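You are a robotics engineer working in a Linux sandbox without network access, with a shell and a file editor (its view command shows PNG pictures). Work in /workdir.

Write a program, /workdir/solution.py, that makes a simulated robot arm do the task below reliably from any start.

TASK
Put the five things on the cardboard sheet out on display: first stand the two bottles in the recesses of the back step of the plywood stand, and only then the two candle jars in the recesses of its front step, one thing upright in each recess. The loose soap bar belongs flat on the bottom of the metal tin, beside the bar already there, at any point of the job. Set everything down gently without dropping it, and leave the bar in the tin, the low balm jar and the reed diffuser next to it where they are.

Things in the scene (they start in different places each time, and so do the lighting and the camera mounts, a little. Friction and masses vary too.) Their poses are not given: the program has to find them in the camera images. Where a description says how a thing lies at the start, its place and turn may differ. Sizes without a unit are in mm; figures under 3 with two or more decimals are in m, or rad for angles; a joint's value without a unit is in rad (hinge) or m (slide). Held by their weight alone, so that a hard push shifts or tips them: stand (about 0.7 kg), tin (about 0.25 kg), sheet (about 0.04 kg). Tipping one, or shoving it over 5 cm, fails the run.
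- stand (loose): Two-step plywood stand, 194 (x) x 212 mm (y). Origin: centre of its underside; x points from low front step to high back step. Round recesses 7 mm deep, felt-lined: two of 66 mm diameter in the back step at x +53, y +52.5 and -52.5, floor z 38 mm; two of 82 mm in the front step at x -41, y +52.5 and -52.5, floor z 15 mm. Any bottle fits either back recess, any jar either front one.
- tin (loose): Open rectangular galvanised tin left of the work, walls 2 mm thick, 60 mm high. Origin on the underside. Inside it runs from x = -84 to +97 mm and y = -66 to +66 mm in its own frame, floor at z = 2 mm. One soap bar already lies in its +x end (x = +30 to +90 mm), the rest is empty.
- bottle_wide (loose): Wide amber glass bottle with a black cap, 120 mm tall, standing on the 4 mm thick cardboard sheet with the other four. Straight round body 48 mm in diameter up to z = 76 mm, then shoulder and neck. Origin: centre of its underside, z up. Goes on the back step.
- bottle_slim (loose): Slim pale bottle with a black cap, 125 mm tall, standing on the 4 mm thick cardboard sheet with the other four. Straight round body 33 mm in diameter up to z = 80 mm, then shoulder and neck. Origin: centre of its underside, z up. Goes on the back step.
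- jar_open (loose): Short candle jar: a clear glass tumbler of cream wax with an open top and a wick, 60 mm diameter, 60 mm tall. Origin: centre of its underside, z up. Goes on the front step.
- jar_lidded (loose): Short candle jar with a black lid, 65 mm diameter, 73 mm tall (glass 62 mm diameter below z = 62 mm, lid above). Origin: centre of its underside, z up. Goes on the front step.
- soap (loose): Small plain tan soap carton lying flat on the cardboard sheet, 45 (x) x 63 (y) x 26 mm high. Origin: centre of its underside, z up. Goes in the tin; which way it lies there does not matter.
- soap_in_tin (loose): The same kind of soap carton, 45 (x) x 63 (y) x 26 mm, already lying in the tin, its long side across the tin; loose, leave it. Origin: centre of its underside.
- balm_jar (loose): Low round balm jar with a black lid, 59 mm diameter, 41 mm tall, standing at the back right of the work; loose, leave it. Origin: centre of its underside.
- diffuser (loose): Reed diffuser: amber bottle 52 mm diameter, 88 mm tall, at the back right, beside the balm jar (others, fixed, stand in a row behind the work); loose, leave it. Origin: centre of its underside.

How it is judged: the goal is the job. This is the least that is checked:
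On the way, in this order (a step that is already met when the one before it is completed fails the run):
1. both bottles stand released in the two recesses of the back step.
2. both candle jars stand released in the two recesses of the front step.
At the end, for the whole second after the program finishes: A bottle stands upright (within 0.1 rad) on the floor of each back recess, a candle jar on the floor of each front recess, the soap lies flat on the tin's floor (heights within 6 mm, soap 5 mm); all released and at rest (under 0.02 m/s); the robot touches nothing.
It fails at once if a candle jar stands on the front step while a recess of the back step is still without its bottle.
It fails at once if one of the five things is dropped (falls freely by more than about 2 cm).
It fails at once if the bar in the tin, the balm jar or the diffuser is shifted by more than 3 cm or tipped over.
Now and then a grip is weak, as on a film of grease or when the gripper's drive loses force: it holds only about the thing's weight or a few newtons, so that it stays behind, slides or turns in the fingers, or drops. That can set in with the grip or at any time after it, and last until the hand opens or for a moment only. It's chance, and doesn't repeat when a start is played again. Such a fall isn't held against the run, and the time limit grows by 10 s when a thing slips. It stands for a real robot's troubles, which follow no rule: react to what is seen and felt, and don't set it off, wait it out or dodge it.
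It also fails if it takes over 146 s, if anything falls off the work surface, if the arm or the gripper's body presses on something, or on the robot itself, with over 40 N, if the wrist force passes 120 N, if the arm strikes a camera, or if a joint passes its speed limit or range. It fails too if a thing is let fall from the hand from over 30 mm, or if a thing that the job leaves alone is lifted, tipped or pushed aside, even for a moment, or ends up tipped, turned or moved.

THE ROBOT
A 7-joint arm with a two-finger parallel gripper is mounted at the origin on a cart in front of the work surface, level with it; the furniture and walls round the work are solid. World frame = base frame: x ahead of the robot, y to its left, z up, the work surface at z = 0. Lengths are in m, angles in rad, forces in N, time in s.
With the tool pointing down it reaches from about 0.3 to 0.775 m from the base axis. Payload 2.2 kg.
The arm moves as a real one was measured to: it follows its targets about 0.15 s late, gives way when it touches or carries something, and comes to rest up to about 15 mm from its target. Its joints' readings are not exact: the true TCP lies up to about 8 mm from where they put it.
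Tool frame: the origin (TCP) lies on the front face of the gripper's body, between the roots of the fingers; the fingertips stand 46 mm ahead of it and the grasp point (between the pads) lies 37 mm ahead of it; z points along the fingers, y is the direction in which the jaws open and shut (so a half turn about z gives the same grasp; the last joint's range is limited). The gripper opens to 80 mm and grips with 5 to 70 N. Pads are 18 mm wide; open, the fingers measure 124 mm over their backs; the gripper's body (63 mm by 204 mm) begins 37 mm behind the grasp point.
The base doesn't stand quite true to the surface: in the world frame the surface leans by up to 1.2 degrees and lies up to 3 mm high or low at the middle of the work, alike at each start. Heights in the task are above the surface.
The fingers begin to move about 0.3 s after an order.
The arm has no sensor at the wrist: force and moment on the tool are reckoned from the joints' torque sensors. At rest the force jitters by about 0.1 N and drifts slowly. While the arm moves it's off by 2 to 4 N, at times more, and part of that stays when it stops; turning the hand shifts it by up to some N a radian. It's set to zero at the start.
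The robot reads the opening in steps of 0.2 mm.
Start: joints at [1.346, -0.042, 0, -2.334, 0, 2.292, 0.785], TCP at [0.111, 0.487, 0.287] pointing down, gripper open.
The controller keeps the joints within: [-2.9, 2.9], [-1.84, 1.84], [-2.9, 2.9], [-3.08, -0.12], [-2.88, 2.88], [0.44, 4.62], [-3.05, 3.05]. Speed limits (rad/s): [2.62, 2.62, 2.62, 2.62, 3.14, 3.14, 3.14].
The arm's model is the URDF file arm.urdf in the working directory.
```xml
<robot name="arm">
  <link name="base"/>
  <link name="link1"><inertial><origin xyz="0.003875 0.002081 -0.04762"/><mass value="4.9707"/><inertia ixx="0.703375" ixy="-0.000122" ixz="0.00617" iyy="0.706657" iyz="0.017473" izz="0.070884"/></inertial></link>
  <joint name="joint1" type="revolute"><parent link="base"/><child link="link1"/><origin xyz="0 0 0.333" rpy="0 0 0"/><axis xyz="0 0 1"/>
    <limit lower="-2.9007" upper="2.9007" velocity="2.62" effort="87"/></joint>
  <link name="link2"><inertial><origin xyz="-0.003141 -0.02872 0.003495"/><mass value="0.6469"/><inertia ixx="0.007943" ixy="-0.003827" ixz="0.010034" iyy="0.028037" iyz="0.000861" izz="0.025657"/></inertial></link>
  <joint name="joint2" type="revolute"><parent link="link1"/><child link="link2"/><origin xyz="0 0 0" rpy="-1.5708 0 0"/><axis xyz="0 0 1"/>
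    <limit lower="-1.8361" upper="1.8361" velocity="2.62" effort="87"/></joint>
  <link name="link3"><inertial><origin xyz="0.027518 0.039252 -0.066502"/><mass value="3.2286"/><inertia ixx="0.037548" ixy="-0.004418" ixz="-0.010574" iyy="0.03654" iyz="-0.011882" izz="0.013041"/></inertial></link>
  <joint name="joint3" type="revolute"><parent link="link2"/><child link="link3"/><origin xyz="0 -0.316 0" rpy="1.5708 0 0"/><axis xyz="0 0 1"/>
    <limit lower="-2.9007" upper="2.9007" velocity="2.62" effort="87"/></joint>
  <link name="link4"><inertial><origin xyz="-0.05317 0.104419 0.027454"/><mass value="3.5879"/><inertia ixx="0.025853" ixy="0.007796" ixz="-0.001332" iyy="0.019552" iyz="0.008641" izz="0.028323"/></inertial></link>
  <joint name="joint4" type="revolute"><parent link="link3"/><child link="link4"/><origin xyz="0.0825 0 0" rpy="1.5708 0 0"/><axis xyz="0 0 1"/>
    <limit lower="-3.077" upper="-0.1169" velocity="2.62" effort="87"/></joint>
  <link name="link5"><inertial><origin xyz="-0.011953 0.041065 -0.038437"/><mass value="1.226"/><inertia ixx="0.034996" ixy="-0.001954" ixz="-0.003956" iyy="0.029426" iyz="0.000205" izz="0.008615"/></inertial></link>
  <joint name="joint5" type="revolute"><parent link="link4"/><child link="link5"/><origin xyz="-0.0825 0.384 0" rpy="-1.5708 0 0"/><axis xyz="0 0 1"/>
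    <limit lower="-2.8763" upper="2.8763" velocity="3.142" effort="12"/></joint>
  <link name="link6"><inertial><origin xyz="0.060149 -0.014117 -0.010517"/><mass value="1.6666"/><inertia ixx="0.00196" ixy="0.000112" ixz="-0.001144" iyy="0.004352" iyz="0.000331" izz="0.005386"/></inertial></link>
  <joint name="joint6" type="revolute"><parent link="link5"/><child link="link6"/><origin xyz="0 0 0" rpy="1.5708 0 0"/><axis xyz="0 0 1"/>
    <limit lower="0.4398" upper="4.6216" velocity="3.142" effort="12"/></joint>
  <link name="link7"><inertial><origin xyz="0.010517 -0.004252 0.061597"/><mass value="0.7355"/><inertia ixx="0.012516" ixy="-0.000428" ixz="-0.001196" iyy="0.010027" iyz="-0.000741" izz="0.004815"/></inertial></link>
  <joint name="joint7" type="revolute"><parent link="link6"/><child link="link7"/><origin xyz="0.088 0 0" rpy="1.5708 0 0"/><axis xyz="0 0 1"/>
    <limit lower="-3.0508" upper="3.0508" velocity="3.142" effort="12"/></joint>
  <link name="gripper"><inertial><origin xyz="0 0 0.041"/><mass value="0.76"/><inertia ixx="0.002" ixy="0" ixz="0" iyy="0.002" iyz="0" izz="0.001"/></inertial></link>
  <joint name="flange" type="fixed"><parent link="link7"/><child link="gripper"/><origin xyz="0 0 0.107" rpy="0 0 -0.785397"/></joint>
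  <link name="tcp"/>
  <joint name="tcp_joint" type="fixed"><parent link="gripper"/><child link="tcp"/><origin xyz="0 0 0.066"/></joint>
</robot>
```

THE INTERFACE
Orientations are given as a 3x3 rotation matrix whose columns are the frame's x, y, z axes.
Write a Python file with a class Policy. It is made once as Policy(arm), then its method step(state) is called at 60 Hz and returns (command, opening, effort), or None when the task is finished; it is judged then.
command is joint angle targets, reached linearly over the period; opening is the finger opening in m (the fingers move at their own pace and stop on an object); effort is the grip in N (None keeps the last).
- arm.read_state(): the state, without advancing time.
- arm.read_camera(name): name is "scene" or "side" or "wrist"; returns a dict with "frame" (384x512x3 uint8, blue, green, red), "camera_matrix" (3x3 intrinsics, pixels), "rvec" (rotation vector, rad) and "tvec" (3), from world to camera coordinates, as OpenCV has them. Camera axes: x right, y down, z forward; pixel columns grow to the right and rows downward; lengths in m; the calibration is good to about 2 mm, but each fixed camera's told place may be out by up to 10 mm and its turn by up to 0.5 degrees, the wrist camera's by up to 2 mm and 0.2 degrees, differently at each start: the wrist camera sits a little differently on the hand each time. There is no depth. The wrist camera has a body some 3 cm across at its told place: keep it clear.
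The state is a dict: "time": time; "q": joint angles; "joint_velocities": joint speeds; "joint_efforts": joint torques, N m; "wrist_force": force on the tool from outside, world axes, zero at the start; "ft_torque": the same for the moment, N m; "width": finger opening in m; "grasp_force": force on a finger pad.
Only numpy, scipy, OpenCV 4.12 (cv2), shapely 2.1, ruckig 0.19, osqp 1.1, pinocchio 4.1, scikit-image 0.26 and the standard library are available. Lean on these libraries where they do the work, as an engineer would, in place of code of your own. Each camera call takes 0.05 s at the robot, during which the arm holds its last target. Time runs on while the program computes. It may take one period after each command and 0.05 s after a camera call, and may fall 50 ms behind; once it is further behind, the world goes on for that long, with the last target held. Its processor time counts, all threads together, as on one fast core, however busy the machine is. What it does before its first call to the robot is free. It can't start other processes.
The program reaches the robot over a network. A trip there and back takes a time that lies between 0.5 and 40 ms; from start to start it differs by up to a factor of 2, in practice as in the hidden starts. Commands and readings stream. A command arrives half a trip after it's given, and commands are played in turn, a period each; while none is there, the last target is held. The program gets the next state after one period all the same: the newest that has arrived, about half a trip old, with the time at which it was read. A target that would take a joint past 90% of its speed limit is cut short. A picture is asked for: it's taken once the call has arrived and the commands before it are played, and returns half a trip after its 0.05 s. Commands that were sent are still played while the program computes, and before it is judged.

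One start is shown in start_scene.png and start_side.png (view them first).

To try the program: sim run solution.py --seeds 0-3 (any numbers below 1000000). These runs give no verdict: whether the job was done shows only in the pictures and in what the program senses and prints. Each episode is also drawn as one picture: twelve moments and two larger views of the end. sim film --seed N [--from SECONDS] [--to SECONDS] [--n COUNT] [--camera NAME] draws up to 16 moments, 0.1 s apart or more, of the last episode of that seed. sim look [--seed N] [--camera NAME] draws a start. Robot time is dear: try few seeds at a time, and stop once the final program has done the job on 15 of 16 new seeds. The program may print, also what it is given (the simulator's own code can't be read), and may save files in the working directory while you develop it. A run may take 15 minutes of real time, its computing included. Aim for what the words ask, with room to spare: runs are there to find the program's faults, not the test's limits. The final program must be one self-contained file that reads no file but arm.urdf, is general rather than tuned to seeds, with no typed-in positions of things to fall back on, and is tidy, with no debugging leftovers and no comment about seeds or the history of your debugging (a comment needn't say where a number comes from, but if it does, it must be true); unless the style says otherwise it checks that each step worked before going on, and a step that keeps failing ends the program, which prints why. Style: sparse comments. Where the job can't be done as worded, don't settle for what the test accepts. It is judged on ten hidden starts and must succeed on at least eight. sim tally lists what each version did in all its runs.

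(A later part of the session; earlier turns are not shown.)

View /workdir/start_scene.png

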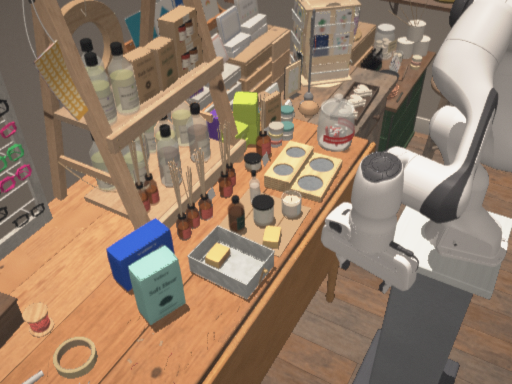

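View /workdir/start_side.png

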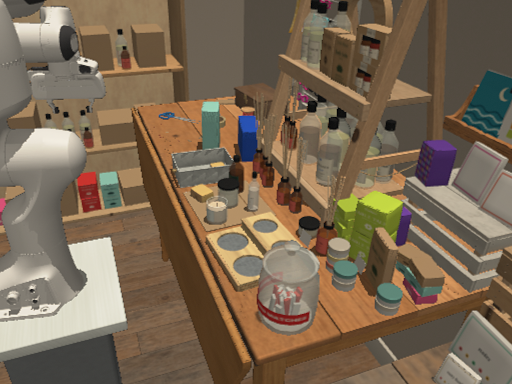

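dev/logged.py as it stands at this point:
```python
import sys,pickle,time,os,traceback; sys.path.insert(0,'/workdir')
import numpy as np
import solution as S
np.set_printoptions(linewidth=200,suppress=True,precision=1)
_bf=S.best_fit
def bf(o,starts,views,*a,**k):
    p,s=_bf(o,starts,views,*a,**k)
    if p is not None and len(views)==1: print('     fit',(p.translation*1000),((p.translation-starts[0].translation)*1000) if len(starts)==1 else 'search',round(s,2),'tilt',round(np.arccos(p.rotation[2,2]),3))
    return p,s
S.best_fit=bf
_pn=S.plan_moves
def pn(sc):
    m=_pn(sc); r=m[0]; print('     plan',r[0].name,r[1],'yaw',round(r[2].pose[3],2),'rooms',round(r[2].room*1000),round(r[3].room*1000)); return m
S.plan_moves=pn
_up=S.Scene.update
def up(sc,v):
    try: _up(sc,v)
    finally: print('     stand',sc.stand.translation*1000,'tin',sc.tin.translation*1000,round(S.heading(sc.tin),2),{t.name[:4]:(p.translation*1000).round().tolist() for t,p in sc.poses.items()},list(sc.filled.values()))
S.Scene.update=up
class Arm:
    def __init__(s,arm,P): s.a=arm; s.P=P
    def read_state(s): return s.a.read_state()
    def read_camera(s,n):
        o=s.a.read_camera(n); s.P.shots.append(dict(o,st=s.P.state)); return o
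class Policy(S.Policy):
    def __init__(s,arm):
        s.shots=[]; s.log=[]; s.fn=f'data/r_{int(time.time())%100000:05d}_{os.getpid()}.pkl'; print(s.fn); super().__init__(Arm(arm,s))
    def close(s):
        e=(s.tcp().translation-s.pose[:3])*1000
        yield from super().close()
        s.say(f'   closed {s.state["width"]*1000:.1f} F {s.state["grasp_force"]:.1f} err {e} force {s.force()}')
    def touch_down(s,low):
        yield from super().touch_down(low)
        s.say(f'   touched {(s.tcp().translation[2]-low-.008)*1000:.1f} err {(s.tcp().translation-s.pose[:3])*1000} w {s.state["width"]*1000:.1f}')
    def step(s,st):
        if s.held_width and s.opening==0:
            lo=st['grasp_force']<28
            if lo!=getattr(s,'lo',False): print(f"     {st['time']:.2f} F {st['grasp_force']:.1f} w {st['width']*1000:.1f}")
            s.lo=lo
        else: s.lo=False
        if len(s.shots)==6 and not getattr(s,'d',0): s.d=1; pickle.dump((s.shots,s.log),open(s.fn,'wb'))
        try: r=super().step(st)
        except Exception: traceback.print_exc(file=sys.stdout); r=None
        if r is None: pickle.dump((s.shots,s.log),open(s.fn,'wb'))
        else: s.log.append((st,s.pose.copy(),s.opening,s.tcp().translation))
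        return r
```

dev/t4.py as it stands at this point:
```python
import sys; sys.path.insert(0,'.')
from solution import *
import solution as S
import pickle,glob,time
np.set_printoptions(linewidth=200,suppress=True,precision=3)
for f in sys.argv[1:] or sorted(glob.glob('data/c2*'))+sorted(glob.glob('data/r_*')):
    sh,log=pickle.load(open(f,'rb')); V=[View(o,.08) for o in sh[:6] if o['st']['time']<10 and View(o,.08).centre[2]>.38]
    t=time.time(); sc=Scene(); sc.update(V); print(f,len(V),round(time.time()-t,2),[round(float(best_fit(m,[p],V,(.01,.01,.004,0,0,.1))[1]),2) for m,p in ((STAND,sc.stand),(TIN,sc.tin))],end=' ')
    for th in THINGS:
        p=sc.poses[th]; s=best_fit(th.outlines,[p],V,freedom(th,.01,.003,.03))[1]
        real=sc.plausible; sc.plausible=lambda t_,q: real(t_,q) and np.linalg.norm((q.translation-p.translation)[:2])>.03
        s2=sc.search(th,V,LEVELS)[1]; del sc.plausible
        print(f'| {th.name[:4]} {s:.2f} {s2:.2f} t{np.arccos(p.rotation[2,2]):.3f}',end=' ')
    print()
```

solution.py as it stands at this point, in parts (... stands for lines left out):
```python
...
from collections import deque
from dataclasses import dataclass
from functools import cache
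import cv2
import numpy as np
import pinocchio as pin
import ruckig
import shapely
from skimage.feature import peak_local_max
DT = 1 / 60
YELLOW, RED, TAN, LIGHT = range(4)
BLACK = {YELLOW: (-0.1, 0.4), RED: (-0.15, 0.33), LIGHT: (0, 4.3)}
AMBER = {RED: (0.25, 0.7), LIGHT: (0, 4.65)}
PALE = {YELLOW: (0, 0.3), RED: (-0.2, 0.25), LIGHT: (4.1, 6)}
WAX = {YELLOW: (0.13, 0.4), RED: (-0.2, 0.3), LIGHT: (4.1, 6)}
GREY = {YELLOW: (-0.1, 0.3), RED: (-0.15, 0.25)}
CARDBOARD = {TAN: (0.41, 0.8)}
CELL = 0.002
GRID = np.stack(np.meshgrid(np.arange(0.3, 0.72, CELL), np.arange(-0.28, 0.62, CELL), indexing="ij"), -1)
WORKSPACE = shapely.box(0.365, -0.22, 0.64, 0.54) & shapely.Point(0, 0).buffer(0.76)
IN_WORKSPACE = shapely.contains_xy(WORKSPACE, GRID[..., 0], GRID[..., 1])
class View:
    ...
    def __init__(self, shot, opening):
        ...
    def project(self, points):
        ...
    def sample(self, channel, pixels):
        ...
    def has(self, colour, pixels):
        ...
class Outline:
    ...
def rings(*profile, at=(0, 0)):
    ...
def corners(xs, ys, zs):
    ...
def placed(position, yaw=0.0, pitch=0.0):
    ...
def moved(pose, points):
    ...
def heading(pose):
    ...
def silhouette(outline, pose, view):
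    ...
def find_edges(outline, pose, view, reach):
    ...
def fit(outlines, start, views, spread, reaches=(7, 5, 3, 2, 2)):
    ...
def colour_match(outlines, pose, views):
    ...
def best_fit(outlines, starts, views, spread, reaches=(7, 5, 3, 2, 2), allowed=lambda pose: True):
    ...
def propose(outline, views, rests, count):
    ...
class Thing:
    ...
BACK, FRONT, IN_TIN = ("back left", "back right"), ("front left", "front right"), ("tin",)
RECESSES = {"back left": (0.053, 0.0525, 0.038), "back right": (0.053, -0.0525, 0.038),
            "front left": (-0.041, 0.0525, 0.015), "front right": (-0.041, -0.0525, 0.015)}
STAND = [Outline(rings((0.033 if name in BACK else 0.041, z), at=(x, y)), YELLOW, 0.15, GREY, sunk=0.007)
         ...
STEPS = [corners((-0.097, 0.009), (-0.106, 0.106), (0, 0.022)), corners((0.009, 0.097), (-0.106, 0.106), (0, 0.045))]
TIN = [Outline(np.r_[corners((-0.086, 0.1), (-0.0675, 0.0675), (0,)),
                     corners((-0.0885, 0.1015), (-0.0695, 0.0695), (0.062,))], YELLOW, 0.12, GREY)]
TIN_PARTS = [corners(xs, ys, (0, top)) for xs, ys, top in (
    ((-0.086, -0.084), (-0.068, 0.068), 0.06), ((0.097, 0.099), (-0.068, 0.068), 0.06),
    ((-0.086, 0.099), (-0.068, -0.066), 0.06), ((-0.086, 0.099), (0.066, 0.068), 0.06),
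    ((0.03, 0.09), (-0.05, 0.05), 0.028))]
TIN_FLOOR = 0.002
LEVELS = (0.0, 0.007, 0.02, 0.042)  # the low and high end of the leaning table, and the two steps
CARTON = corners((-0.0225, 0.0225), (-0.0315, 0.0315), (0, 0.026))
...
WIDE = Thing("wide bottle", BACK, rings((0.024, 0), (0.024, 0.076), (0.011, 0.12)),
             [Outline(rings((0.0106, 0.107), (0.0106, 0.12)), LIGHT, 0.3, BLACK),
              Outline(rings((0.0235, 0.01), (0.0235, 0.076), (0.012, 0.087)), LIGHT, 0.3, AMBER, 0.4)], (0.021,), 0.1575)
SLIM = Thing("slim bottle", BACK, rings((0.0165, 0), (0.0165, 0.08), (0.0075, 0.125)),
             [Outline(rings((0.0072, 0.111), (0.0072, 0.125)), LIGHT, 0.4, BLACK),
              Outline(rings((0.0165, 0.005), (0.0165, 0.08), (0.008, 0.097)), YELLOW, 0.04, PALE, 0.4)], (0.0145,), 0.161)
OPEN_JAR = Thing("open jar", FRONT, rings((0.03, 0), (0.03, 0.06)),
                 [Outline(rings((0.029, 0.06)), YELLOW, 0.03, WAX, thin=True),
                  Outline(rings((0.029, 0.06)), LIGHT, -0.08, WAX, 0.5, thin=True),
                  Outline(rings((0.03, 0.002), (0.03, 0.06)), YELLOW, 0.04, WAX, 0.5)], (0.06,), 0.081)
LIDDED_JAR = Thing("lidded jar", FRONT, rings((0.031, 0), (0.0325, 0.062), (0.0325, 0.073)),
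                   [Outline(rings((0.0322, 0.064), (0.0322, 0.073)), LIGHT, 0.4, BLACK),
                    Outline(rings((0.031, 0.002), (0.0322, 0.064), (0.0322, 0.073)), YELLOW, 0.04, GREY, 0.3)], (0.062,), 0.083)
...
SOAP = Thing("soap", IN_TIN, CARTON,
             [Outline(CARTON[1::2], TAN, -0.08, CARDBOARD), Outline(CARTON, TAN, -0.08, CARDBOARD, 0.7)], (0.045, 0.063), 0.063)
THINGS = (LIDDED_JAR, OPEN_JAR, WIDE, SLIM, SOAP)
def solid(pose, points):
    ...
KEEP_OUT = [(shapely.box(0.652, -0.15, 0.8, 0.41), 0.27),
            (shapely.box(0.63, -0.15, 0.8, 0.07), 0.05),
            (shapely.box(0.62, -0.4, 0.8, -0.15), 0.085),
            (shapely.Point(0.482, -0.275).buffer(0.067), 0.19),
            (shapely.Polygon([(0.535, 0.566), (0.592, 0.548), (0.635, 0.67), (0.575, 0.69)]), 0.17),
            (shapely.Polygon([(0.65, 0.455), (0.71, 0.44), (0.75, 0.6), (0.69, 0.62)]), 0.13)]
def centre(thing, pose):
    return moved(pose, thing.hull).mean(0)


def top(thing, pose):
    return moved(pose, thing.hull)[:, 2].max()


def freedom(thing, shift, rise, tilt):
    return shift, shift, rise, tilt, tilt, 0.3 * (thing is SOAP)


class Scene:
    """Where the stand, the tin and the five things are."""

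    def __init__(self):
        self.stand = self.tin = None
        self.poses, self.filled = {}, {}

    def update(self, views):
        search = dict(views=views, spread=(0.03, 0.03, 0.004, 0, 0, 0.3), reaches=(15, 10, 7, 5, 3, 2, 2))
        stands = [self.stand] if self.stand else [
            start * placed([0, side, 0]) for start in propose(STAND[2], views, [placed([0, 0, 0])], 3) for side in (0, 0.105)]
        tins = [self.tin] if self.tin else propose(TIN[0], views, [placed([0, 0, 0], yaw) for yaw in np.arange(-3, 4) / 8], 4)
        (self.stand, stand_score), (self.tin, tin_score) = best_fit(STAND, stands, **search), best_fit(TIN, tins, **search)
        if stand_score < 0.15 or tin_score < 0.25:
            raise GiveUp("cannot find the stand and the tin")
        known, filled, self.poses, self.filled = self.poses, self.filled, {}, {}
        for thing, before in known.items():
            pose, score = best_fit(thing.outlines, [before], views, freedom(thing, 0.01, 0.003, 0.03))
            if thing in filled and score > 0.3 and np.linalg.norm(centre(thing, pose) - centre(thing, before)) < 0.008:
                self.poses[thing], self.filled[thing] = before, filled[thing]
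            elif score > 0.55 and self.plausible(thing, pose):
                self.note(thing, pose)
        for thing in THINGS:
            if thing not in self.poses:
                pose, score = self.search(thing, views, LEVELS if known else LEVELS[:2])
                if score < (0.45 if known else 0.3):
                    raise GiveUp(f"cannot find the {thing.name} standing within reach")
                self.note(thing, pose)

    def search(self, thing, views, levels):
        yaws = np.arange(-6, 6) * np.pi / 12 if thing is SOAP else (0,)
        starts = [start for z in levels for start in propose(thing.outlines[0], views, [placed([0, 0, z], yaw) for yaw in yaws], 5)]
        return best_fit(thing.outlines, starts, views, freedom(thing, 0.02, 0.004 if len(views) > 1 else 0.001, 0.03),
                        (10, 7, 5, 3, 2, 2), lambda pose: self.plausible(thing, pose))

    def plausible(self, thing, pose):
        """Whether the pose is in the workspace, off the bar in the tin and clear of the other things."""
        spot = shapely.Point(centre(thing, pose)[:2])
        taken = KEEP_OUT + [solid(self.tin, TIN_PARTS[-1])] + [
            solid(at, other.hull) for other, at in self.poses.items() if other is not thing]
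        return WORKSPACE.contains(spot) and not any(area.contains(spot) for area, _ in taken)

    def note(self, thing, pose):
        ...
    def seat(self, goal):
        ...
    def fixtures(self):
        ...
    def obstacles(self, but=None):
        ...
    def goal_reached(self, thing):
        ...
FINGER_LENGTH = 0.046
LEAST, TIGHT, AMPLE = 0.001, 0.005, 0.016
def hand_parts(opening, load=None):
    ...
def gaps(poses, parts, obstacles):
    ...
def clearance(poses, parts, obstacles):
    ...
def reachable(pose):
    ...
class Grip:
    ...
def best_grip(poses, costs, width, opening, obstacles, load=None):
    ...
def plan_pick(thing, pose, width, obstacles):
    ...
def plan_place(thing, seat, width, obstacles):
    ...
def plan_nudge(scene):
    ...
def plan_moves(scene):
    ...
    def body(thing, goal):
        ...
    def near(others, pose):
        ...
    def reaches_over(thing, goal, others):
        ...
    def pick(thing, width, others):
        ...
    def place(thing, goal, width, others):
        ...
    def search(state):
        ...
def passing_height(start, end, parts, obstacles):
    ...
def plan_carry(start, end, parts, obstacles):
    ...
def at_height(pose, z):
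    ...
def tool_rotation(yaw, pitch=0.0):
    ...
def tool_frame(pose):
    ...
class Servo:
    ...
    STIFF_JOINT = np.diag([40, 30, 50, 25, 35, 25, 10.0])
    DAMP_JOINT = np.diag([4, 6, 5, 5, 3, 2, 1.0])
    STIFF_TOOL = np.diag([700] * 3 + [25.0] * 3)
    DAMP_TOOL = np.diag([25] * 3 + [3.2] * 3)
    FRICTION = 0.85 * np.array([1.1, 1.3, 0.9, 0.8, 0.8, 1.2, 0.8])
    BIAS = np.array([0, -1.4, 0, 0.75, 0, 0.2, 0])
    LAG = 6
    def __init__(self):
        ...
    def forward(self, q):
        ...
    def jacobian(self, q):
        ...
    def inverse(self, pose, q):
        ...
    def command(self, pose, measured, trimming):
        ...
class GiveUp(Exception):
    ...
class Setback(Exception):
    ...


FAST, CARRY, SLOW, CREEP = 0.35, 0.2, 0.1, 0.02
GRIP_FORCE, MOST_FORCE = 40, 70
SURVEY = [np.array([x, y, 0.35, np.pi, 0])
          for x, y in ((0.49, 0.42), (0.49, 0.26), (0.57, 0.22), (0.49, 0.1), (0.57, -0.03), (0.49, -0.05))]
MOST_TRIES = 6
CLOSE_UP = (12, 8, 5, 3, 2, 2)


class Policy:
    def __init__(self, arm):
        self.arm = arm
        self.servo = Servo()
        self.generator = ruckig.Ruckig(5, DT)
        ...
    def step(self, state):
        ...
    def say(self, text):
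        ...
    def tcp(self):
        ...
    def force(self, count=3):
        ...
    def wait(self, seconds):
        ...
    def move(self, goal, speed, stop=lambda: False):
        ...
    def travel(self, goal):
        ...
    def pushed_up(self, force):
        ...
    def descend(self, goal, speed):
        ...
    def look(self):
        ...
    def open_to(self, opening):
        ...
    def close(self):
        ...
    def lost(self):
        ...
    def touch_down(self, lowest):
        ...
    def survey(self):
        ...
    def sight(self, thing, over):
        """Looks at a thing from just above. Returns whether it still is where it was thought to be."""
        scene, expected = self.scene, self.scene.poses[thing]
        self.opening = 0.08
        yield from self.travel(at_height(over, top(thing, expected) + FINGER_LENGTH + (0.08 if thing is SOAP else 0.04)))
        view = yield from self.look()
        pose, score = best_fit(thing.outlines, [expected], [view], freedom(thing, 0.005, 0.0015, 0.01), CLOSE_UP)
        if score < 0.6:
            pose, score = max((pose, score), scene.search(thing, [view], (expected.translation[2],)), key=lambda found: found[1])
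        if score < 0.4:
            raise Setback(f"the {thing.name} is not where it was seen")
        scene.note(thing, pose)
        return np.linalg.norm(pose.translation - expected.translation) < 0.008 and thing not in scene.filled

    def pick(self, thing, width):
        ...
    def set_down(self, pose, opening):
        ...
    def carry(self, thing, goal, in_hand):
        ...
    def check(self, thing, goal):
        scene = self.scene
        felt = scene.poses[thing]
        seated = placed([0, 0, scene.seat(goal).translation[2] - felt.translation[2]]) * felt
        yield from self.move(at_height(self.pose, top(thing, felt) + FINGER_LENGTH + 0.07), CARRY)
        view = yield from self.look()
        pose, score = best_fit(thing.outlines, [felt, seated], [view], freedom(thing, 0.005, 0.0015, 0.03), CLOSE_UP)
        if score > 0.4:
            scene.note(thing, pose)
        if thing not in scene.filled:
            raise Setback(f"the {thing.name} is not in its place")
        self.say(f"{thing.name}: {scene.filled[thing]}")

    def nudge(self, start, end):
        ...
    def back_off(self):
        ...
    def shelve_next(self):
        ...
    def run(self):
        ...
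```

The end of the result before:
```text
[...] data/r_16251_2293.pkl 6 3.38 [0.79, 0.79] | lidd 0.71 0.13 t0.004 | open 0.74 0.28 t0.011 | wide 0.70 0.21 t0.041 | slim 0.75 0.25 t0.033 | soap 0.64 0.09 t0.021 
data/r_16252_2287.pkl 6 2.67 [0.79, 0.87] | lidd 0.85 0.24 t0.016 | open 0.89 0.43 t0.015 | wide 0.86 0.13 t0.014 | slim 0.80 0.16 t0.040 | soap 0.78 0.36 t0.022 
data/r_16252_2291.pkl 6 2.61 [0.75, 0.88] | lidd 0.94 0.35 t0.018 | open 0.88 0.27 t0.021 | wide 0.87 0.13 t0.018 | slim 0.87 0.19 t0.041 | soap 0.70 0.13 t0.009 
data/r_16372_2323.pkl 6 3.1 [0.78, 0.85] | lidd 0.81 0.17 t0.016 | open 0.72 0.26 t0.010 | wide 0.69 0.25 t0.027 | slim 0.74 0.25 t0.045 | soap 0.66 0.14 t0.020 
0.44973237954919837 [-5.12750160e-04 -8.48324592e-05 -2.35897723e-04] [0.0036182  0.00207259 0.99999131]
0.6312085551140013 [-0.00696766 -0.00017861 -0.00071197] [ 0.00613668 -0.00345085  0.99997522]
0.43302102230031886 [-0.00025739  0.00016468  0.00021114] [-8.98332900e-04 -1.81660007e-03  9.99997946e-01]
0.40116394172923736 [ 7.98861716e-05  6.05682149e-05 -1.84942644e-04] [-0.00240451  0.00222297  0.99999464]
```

```bash
cd /workdir; python3 - <<'E'
s=open('solution.py').read()
def rep(a,b):
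    global s
    assert s.count(a)==1,(a,s.count(a)); s=s.replace(a,b)
def cut(a,b,new):
    global s
    i=s.index(a); j=s.index(b,i) if b else len(s); s=s[:i]+new+s[j:]
cut("def freedom(","class Scene",'''def refit(thing, starts, views, allowed=lambda pose: True):
    """The best pose near any of the starts, and its score. One view alone says little about height."""
    if thing is SOAP:  # its printed side has the sheet's colour, which offers false edges
        starts = [start * placed([shift, 0, 0]) for start in starts for shift in (-0.006, 0, 0.006)]
    spread = (0.01, 0.01, 0.004 if len(views) > 1 else 0.0015, 0.03, 0.03, 0.3 * (thing is SOAP))
    return best_fit(thing.outlines, starts, views, spread, (10, 7, 5, 3, 2, 2), allowed)


''')
rep("best_fit(thing.outlines, [before], views, freedom(thing, 0.01, 0.003, 0.03))","refit(thing, [before], views)")
cut("        return best_fit(thing.outlines, starts, views, freedom","    def plausible","        return refit(thing, starts, views, lambda pose: self.plausible(thing, pose))\n\n")
rep("for yaw in yaws], 5)]","for yaw in yaws], 4)]")
rep("best_fit(thing.outlines, [expected], [view], freedom(thing, 0.005, 0.0015, 0.01), CLOSE_UP)","refit(thing, [expected], [view])")
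rep("best_fit(thing.outlines, [felt, seated], [view], freedom(thing, 0.005, 0.0015, 0.03), CLOSE_UP)","refit(thing, [felt, seated], [view])")
rep("CLOSE_UP = (12, 8, 5, 3, 2, 2)\n","")
open('solution.py','w').write(s)
s=open('dev/logged.py').read()
cut("_bf=S.best_fit","_pn=",'''_bf=S.refit
def bf(th,starts,views,*a,**k):
    p,s=_bf(th,starts,views,*a,**k)
    if p is not None and len(views)==1: print('     fit',(p.translation*1000),((p.translation-starts[0].translation)*1000) if len(starts)<3 else 'search',round(s,2),'tilt',round(np.arccos(p.rotation[2,2]),3))
    return p,s
S.refit=bf
''')
open('dev/logged.py','w').write(s)
E
sed -i 's/s=best_fit(th.outlines,\[p\],V,freedom(th,.01,.003,.03))\[1\]/s=refit(th,[p],V)[1]/' dev/t4.py; python3 dev/t4.py;python3 -c "
import sys; sys.path.insert(0,'.')
from solution import *
import pickle
for f,i,p in (('16372_2323',13,(.5764,.2916,.0018)),('16372_2323',14,(.4907,.4336,-.0023)),('16251_2293',13,(.5874,.1854,.003)),('16251_2293',14,(.4939,.4463,-.0024))):
  sh,log=pickle.load(open(f'data/r_{f}.pkl','rb')); v=View(sh[i],sh[i]['st']['width'])
  P,s=refit(SOAP,[placed(p,a) for a in np.arange(-3,4)/5],[v]); print(s,P.translation-p,P.rotation[2])
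"; sim run dev/logged.py --seeds 20-27 > /tmp/o1.txt; grep -v "fit \|closed\|touched" /tmp/o1.txt
```

```text
data/c2_1799214586.167.pkl 4 2.0 [0.81, 0.75] | lidd 0.84 0.17 t0.012 | open 0.78 0.27 t0.017 | wide 0.74 0.21 t0.029 | slim 0.67 0.38 t0.024 | soap 0.62 0.01 t0.017 
data/c2_1799214586.566.pkl 4 1.97 [0.78, 0.87] | lidd 0.94 0.22 t0.005 | open 0.88 0.29 t0.013 | wide 0.86 0.20 t0.029 | slim 0.90 0.25 t0.038 | soap 0.82 0.22 t0.016 
data/c2_1799214587.962.pkl 4 2.32 [0.76, 0.85] | lidd 0.90 0.20 t0.018 | open 0.96 0.28 t0.013 | wide 0.85 0.31 t0.029 | slim 0.86 0.31 t0.042 | soap 0.74 0.12 t0.010 
data/c2_1799214588.331.pkl 4 1.98 [0.79, 0.78] | lidd 0.72 0.21 t0.011 | open 0.78 0.32 t0.019 | wide 0.65 0.21 t0.036 | slim 0.60 0.35 t0.014 | soap 0.62 0.14 t0.018 
data/c2_1799214618.755.pkl 4 2.08 [0.77, 0.81] | lidd 0.89 0.30 t0.019 | open 0.90 0.34 t0.015 | wide 0.90 0.22 t0.027 | slim 0.85 0.31 t0.042 | soap 0.81 0.04 t0.028 
data/r_15003_1736.pkl 4 2.01 [0.78, 0.85] | lidd 0.96 0.20 t0.014 | open 0.88 0.31 t0.021 | wide 0.90 0.26 t0.030 | slim 0.90 0.35 t0.043 | soap 0.80 0.19 t0.008 
data/r_15004_1737.pkl 4 1.81 [0.77, 0.84] | lidd 0.89 0.19 t0.012 | open 0.88 0.30 t0.016 | wide 0.86 0.20 t0.017 | slim 0.89 0.29 t0.041 | soap 0.80 0.36 t0.013 
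data/r_15299_1915.pkl 4 1.76 [0.81, 0.85] | lidd 0.80 0.36 t0.014 | open 0.85 0.29 t0.024 | wide 0.84 0.41 t0.037 | slim 0.75 0.25 t0.031 | soap 0.69 0.20 t0.003 
data/r_15299_1916.pkl 4 1.75 [0.78, 0.82] | lidd 0.83 0.20 t0.014 | open 0.72 0.29 t0.014 | wide 0.70 0.24 t0.025 | slim 0.73 0.36 t0.035 | soap 0.63 0.18 t0.007 
data/r_15338_1951.pkl 4 1.76 [0.83, 0.85] | lidd 0.77 0.17 t0.011 | open 0.81 0.30 t0.013 | wide 0.86 0.23 t0.037 | slim 0.74 0.31 t0.026 | soap 0.79 0.20 t0.024 
data/r_15388_1966.pkl 4 1.79 [0.78, 0.88] | lidd 0.92 0.27 t0.013 | open 0.94 0.29 t0.019 | wide 0.91 0.28 t0.014 | slim 0.88 0.29 t0.036 | soap 0.83 0.22 t0.017 
data/r_15610_2076.pkl 6 2.33 [0.75, 0.88] | lidd 0.94 0.35 t0.018 | open 0.88 0.25 t0.021 | wide 0.87 0.13 t0.018 | slim 0.87 0.19 t0.041 | soap 0.70 0.13 t0.009 
data/r_15685_2097.pkl 6 2.36 [0.78, 0.85] | lidd 0.81 0.17 t0.017 | open 0.72 0.26 t0.010 | wide 0.69 0.25 t0.026 | slim 0.74 0.25 t0.045 | soap 0.66 0.14 t0.020 
data/r_16251_2289.pkl 6 2.61 [0.82, 0.86] | lidd 0.82 0.28 t0.011 | open 0.86 0.26 t0.023 | wide 0.83 0.17 t0.037 | slim 0.75 0.25 t0.031 | soap 0.73 0.11 t0.008 
data/r_16251_2293.pkl 6 2.48 [0.79, 0.79] | lidd 0.71 0.13 t0.004 | open 0.74 0.28 t0.011 | wide 0.70 0.17 t0.040 | slim 0.76 0.25 t0.033 | soap 0.64 0.09 t0.020 
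data/r_16252_2287.pkl 6 2.47 [0.79, 0.87] | lidd 0.85 0.24 t0.016 | open 0.89 0.43 t0.016 | wide 0.86 0.12 t0.014 | slim 0.80 0.16 t0.039 | soap 0.78 0.36 t0.018 
data/r_16252_2291.pkl 6 2.52 [0.75, 0.88] | lidd 0.94 0.35 t0.018 | open 0.88 0.25 t0.021 | wide 0.87 0.13 t0.018 | slim 0.87 0.19 t0.041 | soap 0.70 0.13 t0.009 
data/r_16372_2323.pkl 6 2.86 [0.78, 0.85] | lidd 0.81 0.17 t0.017 | open 0.72 0.26 t0.010 | wide 0.69 0.25 t0.026 | slim 0.74 0.25 t0.045 | soap 0.66 0.14 t0.020 
0.8093403156479796 [-0.00666572 -0.00142561 -0.00016167] [ 0.01382238 -0.00566591  0.99988841]
0.8717003808609369 [-0.00712786 -0.00013038 -0.0006864 ] [0.02001323 0.00330606 0.99979425]
0.8258123650905784 [-0.00765753  0.00201214  0.00044319] [0.01983044 0.00230513 0.9998007 ]
0.8896780697584454 [-0.00839192  0.00030386 -0.00051719] [0.01842854 0.00116593 0.9998295 ]
seed 20: ran (73.54 s, 3.66 s of it while the program computed)
  peaks (forces smoothed over 0.04 s; joint_speed as a share of its limit): {'wrist_N': 4.91, 'joint_speed': 0.6}
  printed:
    data/r_16925_2494.pkl
         stand [493.9 234.8  -0.9] tin [520.6 446.   -2.6] -0.07 {'lidd': [504.0, -66.0, 7.0], 'open': [439.0, -4.0, 5.0], 'wide': [563.0, -132.0, 9.0], 'slim': [566.0, -0.0, 7.0], 'soap': [434.0, -137.0, 4.0]} []
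         plan wide bottle back left yaw 3.4 rooms 18 24
      23.0 s  wide bottle: back left
         plan slim bottle back right yaw 3.14 rooms 28 24
      33.2 s  slim bottle: back right
         plan lidded jar front left yaw 3.01 rooms 32 18
      45.3 s  lidded jar: front left
         plan soap tin yaw 1.84 rooms 24 15
         plan soap tin yaw 1.89 rooms 15 15
      61.2 s  soap: tin
         plan open jar front right yaw 3.14 rooms 78 15
      72.2 s  open jar: front right
      72.2 s  done
seed 21: ran (129.82 s, 6.41 s of it while the program computed)
  peaks (forces smoothed over 0.04 s; joint_speed as a share of its limit): {'wrist_N': 6.68, 'joint_speed': 0.6}
  printed:
    data/r_16925_2495.pkl
         stand [507.2 -52.6   4.7] tin [528.2 434.3  -3.2] 0.14 {'lidd': [447.0, 157.0, 0.0], 'open': [512.0, 220.0, 3.0], 'wide': [448.0, 288.0, -0.0], 'slim': [575.0, 149.0, 3.0], 'soap': [574.0, 284.0, 4.0]} []
         plan wide bottle back right yaw 3.14 rooms 111 24
      22.5 s  wide bottle: back right
         plan slim bottle back left yaw 3.14 rooms 21 24
      32.8 s  slim bottle: back left
         plan open jar front right yaw 3.27 rooms 29 15
         39.08 F 26.4 w 58.4
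      45.6 s  open jar: front right
         plan soap tin yaw 3.1 rooms 22 8
         plan soap tin yaw 3.14 rooms 4 8
         51.95 F 22.5 w 62.8
      52.6 s  the soap slipped out of the fingers
         stand [507.2 -52.5   3.5] tin [528.4 434.3  -3.5] 0.14 {'lidd': [448.0, 157.0, 1.0], 'open': [462.0, -100.0, 20.0], 'wide': [555.0, -113.0, 40.0], 'slim': [565.0, -3.0, 39.0], 'soap': [578.0, 313.0, 4.0]} ['front right', 'back right', 'back left']
         plan soap tin yaw 2.95 rooms 1 8
      65.0 s  no room to grip the soap
         stand [507.3 -52.5   3.5] tin [528.3 434.3  -3.4] 0.14 {'lidd': [448.0, 157.0, 0.0], 'open': [462.0, -100.0, 20.0], 'wide': [555.0, -113.0, 40.0], 'slim': [565.0, -3.0, 39.0], 'soap': [578.0, 316.0, 4.0]} ['front right', 'back right', 'back left']
         plan lidded jar front left yaw 3.14 rooms 43 17
      84.2 s  lidded jar: front left
         plan soap tin yaw 3.15 rooms 0 8
      84.2 s  no room to move the soap
         stand [507.2 -52.5   3.7] tin [528.3 434.3  -3.5] 0.14 {'lidd': [470.0, 5.0, 18.0], 'open': [462.0, -100.0, 20.0], 'wide': [555.0, -113.0, 40.0], 'slim': [565.0, -3.0, 39.0], 'soap': [578.0, 320.0, 3.0]} ['front left', 'front right', 'back right', 'back left']
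         plan soap tin yaw 3.15 rooms 0 8
      93.6 s  no room to move the soap
         stand [507.2 -52.5   3.8] tin [528.3 434.3  -3.4] 0.14 {'lidd': [470.0, 5.0, 18.0], 'open': [462.0, -100.0, 20.0], 'wide': [555.0, -113.0, 40.0], 'slim': [565.0, -3.0, 39.0], 'soap': [578.0, 321.0, 3.0]} ['front left', 'front right', 'back right', 'back left']
         plan soap tin yaw 3.15 rooms 0 8
     100.5 s  no room to move the soap
         stand [507.2 -52.5   3.7] tin [528.2 434.3  -3.4] 0.14 {'lidd': [470.0, 5.0, 18.0], 'open': [462.0, -100.0, 20.0], 'wide': [555.0, -113.0, 40.0], 'slim': [565.0, -3.0, 39.0], 'soap': [578.0, 321.0, 3.0]} ['front left', 'front right', 'back right', 'back left']
         plan soap tin yaw 3.15 rooms 0 8
     107.3 s  no room to move the soap
         stand [507.2 -52.5   3.8] tin [528.3 434.3  -3.4] 0.14 {'lidd': [470.0, 5.0, 18.0], 'open': [462.0, -100.0, 20.0], 'wide': [555.0, -113.0, 40.0], 'slim': [565.0, -3.0, 39.0], 'soap': [578.0, 321.0, 3.0]} ['front left', 'front right', 'back right', 'back left']
         plan soap tin yaw 3.15 rooms 0 8
     114.1 s  no room to move the soap
         stand [507.2 -52.5   3.7] tin [528.3 434.3  -3.4] 0.14 {'lidd': [470.0, 5.0, 18.0], 'open': [462.0, -100.0, 20.0], 'wide': [555.0, -113.0, 40.0], 'slim': [565.0, -3.0, 39.0], 'soap': [578.0, 321.0, 3.0]} ['front left', 'front right', 'back right', 'back left']
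         plan soap tin yaw 3.15 rooms 0 8
     121.1 s  no room to move the soap
         stand [507.2 -52.5   3.7] tin [528.3 434.3  -3.4] 0.14 {'lidd': [470.0, 5.0, 18.0], 'open': [462.0, -100.0, 20.0], 'wide': [555.0, -113.0, 40.0], 'slim': [565.0, -3.0, 39.0], 'soap': [578.0, 321.0, 3.0]} ['front left', 'front right', 'back right', 'back left']
     128.0 s  giving up: 6 tries in a row put nothing in its place
seed 22: ran (73.68 s, 3.62 s of it while the program computed)
  peaks (forces smoothed over 0.04 s; joint_speed as a share of its limit): {'wrist_N': 5.94, 'joint_speed': 0.6}
  printed:
    data/r_16924_2496.pkl
         stand [512.2 246.8  -1.3] tin [484.6 455.3  -4.7] -0.02 {'lidd': [564.0, 27.0, 5.0], 'open': [501.0, -39.0, 6.0], 'wide': [558.0, -114.0, 6.0], 'slim': [441.0, 25.0, 2.0], 'soap': [434.0, -112.0, 7.0]} []
         plan slim bottle back left yaw 3.14 rooms 117 24
      21.1 s  slim bottle: back left
         plan wide bottle back right yaw 3.4 rooms 24 24
         26.27 F 23.4 w 20.2
         26.52 F 70.2 w 19.6
      33.2 s  wide bottle: back right
         plan open jar front left yaw 3.27 rooms 27 20
      44.9 s  open jar: front left
         plan soap tin yaw 1.78 rooms 48 15
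         plan soap tin yaw 1.82 rooms 36 15
      59.4 s  soap: tin
         plan lidded jar front right yaw 3.14 rooms 32 16
      72.2 s  lidded jar: front right
      72.2 s  done
seed 23: ran (71.6 s, 3.31 s of it while the program computed)
  peaks (forces smoothed over 0.04 s; joint_speed as a share of its limit): {'wrist_N': 6.9, 'joint_speed': 0.6}
  printed:
    data/r_16924_2497.pkl
         stand [502.8 -66.2   5.8] tin [510.1 443.2  -1.6] -0.14 {'lidd': [565.0, 168.0, 4.0], 'open': [449.0, 308.0, 2.0], 'wide': [571.0, 298.0, 3.0], 'slim': [500.0, 240.0, 3.0], 'soap': [444.0, 173.0, 1.0]} []
         plan wide bottle back right yaw 3.14 rooms 26 24
      22.7 s  wide bottle: back right
         plan slim bottle back left yaw 3.14 rooms 97 24
      34.2 s  slim bottle: back left
         plan lidded jar front right yaw 3.14 rooms 31 18
      46.1 s  lidded jar: front right
         plan soap tin yaw 1.63 rooms 73 13
         plan soap tin yaw 1.65 rooms 84 13
      59.1 s  soap: tin
         plan open jar front left yaw 4.06 rooms 34 15
      70.1 s  open jar: front left
      70.1 s  done
seed 24: ran (73.3 s, 4.03 s of it while the program computed)
  peaks (forces smoothed over 0.04 s; joint_speed as a share of its limit): {'wrist_N': 4.5, 'joint_speed': 0.6}
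  printed:
    data/r_17029_2541.pkl
         stand [490.4 227.5  -1.5] tin [547.2 443.6  -4.5] 0.12 {'lidd': [550.0, -125.0, 7.0], 'open': [569.0, -1.0, 6.0], 'wide': [500.0, -54.0, 4.0], 'slim': [443.0, 20.0, 1.0], 'soap': [428.0, -120.0, 6.0]} []
         plan wide bottle back left yaw 3.14 rooms 34 24
      22.4 s  wide bottle: back left
         plan slim bottle back right yaw 3.14 rooms 128 24
      32.4 s  slim bottle: back right
         plan lidded jar front left yaw 3.4 rooms 10 18
      44.8 s  lidded jar: front left
         plan soap tin yaw 1.46 rooms 41 15
      59.5 s  soap: tin
         plan open jar front right yaw 3.14 rooms 28 15
      71.8 s  open jar: front right
      71.8 s  done
seed 25: ran (97.26 s, 4.92 s of it while the program computed)
  peaks (forces smoothed over 0.04 s; joint_speed as a share of its limit): {'wrist_N': 6.18, 'joint_speed': 0.6}
  printed:
    data/r_17030_2544.pkl
         stand [507.5 -53.6   4.6] tin [522.3 425.   -3.6] -0.05 {'lidd': [559.0, 149.0, 3.0], 'open': [506.0, 216.0, 3.0], 'wide': [441.0, 277.0, -0.0], 'slim': [447.0, 147.0, 0.0], 'soap': [569.0, 274.0, 4.0]} []
         plan wide bottle back right yaw 3.14 rooms 69 24
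      23.2 s  wide bottle: back right
         plan slim bottle back left yaw 3.14 rooms 117 24
      33.5 s  slim bottle: back left
         plan lidded jar front right yaw 2.88 rooms 28 18
      45.6 s  lidded jar: front right
         plan open jar front left yaw 3.27 rooms 33 16
      56.5 s  open jar: front left
         plan soap tin yaw 3.0 rooms 17 8
         plan soap tin yaw 3.05 rooms 0 8
      58.1 s  no room to move the soap
         stand [507.5 -53.5   3.4] tin [522.4 425.1  -3.9] -0.05 {'lidd': [464.0, -103.0, 19.0], 'open': [467.0, -0.0, 18.0], 'wide': [558.0, -111.0, 41.0], 'slim': [562.0, -3.0, 38.0], 'soap': [576.0, 306.0, 5.0]} ['front right', 'front left', 'back right', 'back left']
         plan soap tin yaw 3.04 rooms 0 8
      67.9 s  no room to move the soap
         stand [507.5 -53.5   3.4] tin [522.4 425.1  -3.8] -0.05 {'lidd': [464.0, -103.0, 19.0], 'open': [467.0, -0.0, 18.0], 'wide': [558.0, -111.0, 41.0], 'slim': [562.0, -3.0, 38.0], 'soap': [578.0, 311.0, 1.0]} ['front right', 'front left', 'back right', 'back left']
         plan soap tin yaw 3.05 rooms 0 8
      74.8 s  no room to move the soap
         stand [507.5 -53.5   3.2] tin [522.4 425.1  -3.9] -0.05 {'lidd': [464.0, -103.0, 19.0], 'open': [467.0, -0.0, 18.0], 'wide': [558.0, -111.0, 41.0], 'slim': [562.0, -3.0, 38.0], 'soap': [578.0, 312.0, 3.0]} ['front right', 'front left', 'back right', 'back left']
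         plan soap tin yaw 3.05 rooms 0 8
      81.7 s  no room to move the soap
         stand [507.5 -53.5   3.4] tin [522.3 425.1  -3.8] -0.05 {'lidd': [464.0, -103.0, 19.0], 'open': [467.0, -0.0, 18.0], 'wide': [558.0, -111.0, 41.0], 'slim': [562.0, -3.0, 38.0], 'soap': [578.0, 313.0, 2.0]} ['front right', 'front left', 'back right', 'back left']
         plan soap tin yaw 3.05 rooms 0 8
      88.7 s  no room to move the soap
         stand [507.5 -53.5   3.4] tin [522.4 425.1  -3.9] -0.05 {'lidd': [464.0, -103.0, 19.0], 'open': [467.0, -0.0, 18.0], 'wide': [558.0, -111.0, 41.0], 'slim': [562.0, -3.0, 38.0], 'soap': [578.0, 314.0, 3.0]} ['front right', 'front left', 'back right', 'back left']
      95.6 s  giving up: 6 tries in a row put nothing in its place
seed 26: ran (71.98 s, 3.23 s of it while the program computed)
  peaks (forces smoothed over 0.04 s; joint_speed as a share of its limit): {'wrist_N': 6.67, 'joint_speed': 0.6}
  printed:
    data/r_17043_2558.pkl
         stand [493.6 -66.9   5.1] tin [526.3 416.7  -3.3] 0.13 {'lidd': [450.0, 140.0, 1.0], 'open': [579.0, 265.0, 4.0], 'wide': [453.0, 273.0, -0.0], 'slim': [509.0, 205.0, 2.0], 'soap': [574.0, 132.0, 2.0]} []
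         plan wide bottle back right yaw 3.14 rooms 36 24
      22.7 s  wide bottle: back right
         plan slim bottle back left yaw 3.14 rooms 87 24
      33.7 s  slim bottle: back left
         plan open jar front right yaw 3.14 rooms 18 15
      46.7 s  open jar: front right
         plan soap tin yaw 3.13 rooms 22 8
         plan soap tin yaw 3.09 rooms 9 8
      60.2 s  soap: tin
         plan lidded jar front left yaw 3.14 rooms 48 19
      70.5 s  lidded jar: front left
      70.5 s  done
seed 27: ran (86.07 s, 3.56 s of it while the program computed)
  peaks (forces smoothed over 0.04 s; joint_speed as a share of its limit): {'wrist_N': 5.56, 'joint_speed': 0.6}
  printed:
    data/r_17132_2568.pkl
         stand [509.8 195.7  -1.5] tin [496.  460.9  -3.9] -0.15 {'lidd': [447.0, -123.0, 6.0], 'open': [572.0, -117.0, 8.0], 'wide': [560.0, 7.0, 4.0], 'slim': [508.0, -52.0, 4.0], 'soap': [443.0, 6.0, 4.0]} []
         plan slim bottle back left yaw 3.4 rooms 31 24
      21.8 s  slim bottle: back left
         plan wide bottle back right yaw 3.14 rooms 36 24
         26.51 F 18.0 w 20.2
      27.2 s  the wide bottle slipped out of the fingers
         stand [509.8 195.7  -1.6] tin [496.  461.   -4.3] -0.15 {'lidd': [448.0, -123.0, 5.0], 'open': [573.0, -117.0, 8.0], 'wide': [561.0, 7.0, 4.0], 'slim': [561.0, 249.0, 36.0], 'soap': [438.0, 14.0, 1.0]} ['back left']
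         plan wide bottle back right yaw 3.14 rooms 36 24
      46.4 s  wide bottle: back right
         plan soap tin yaw 1.93 rooms 47 15
      60.0 s  soap: tin
         plan open jar front left yaw 3.14 rooms 14 20
      73.5 s  open jar: front left
         plan lidded jar front right yaw 2.36 rooms 34 17
      84.6 s  lidded jar: front right
      84.6 s  done
seed 20 drawn, picture: /workdir/pics/film_32_20.png
seed 21 drawn, picture: /workdir/pics/film_32_21.png
seed 22 drawn, picture: /workdir/pics/film_32_22.png
seed 23 drawn, picture: /workdir/pics/film_32_23.png
seed 24 drawn, picture: /workdir/pics/film_32_24.png
seed 25 drawn, picture: /workdir/pics/film_32_25.png
seed 26 drawn, picture: /workdir/pics/film_32_26.png
seed 27 drawn, picture: /workdir/pics/film_32_27.png
8 run
```

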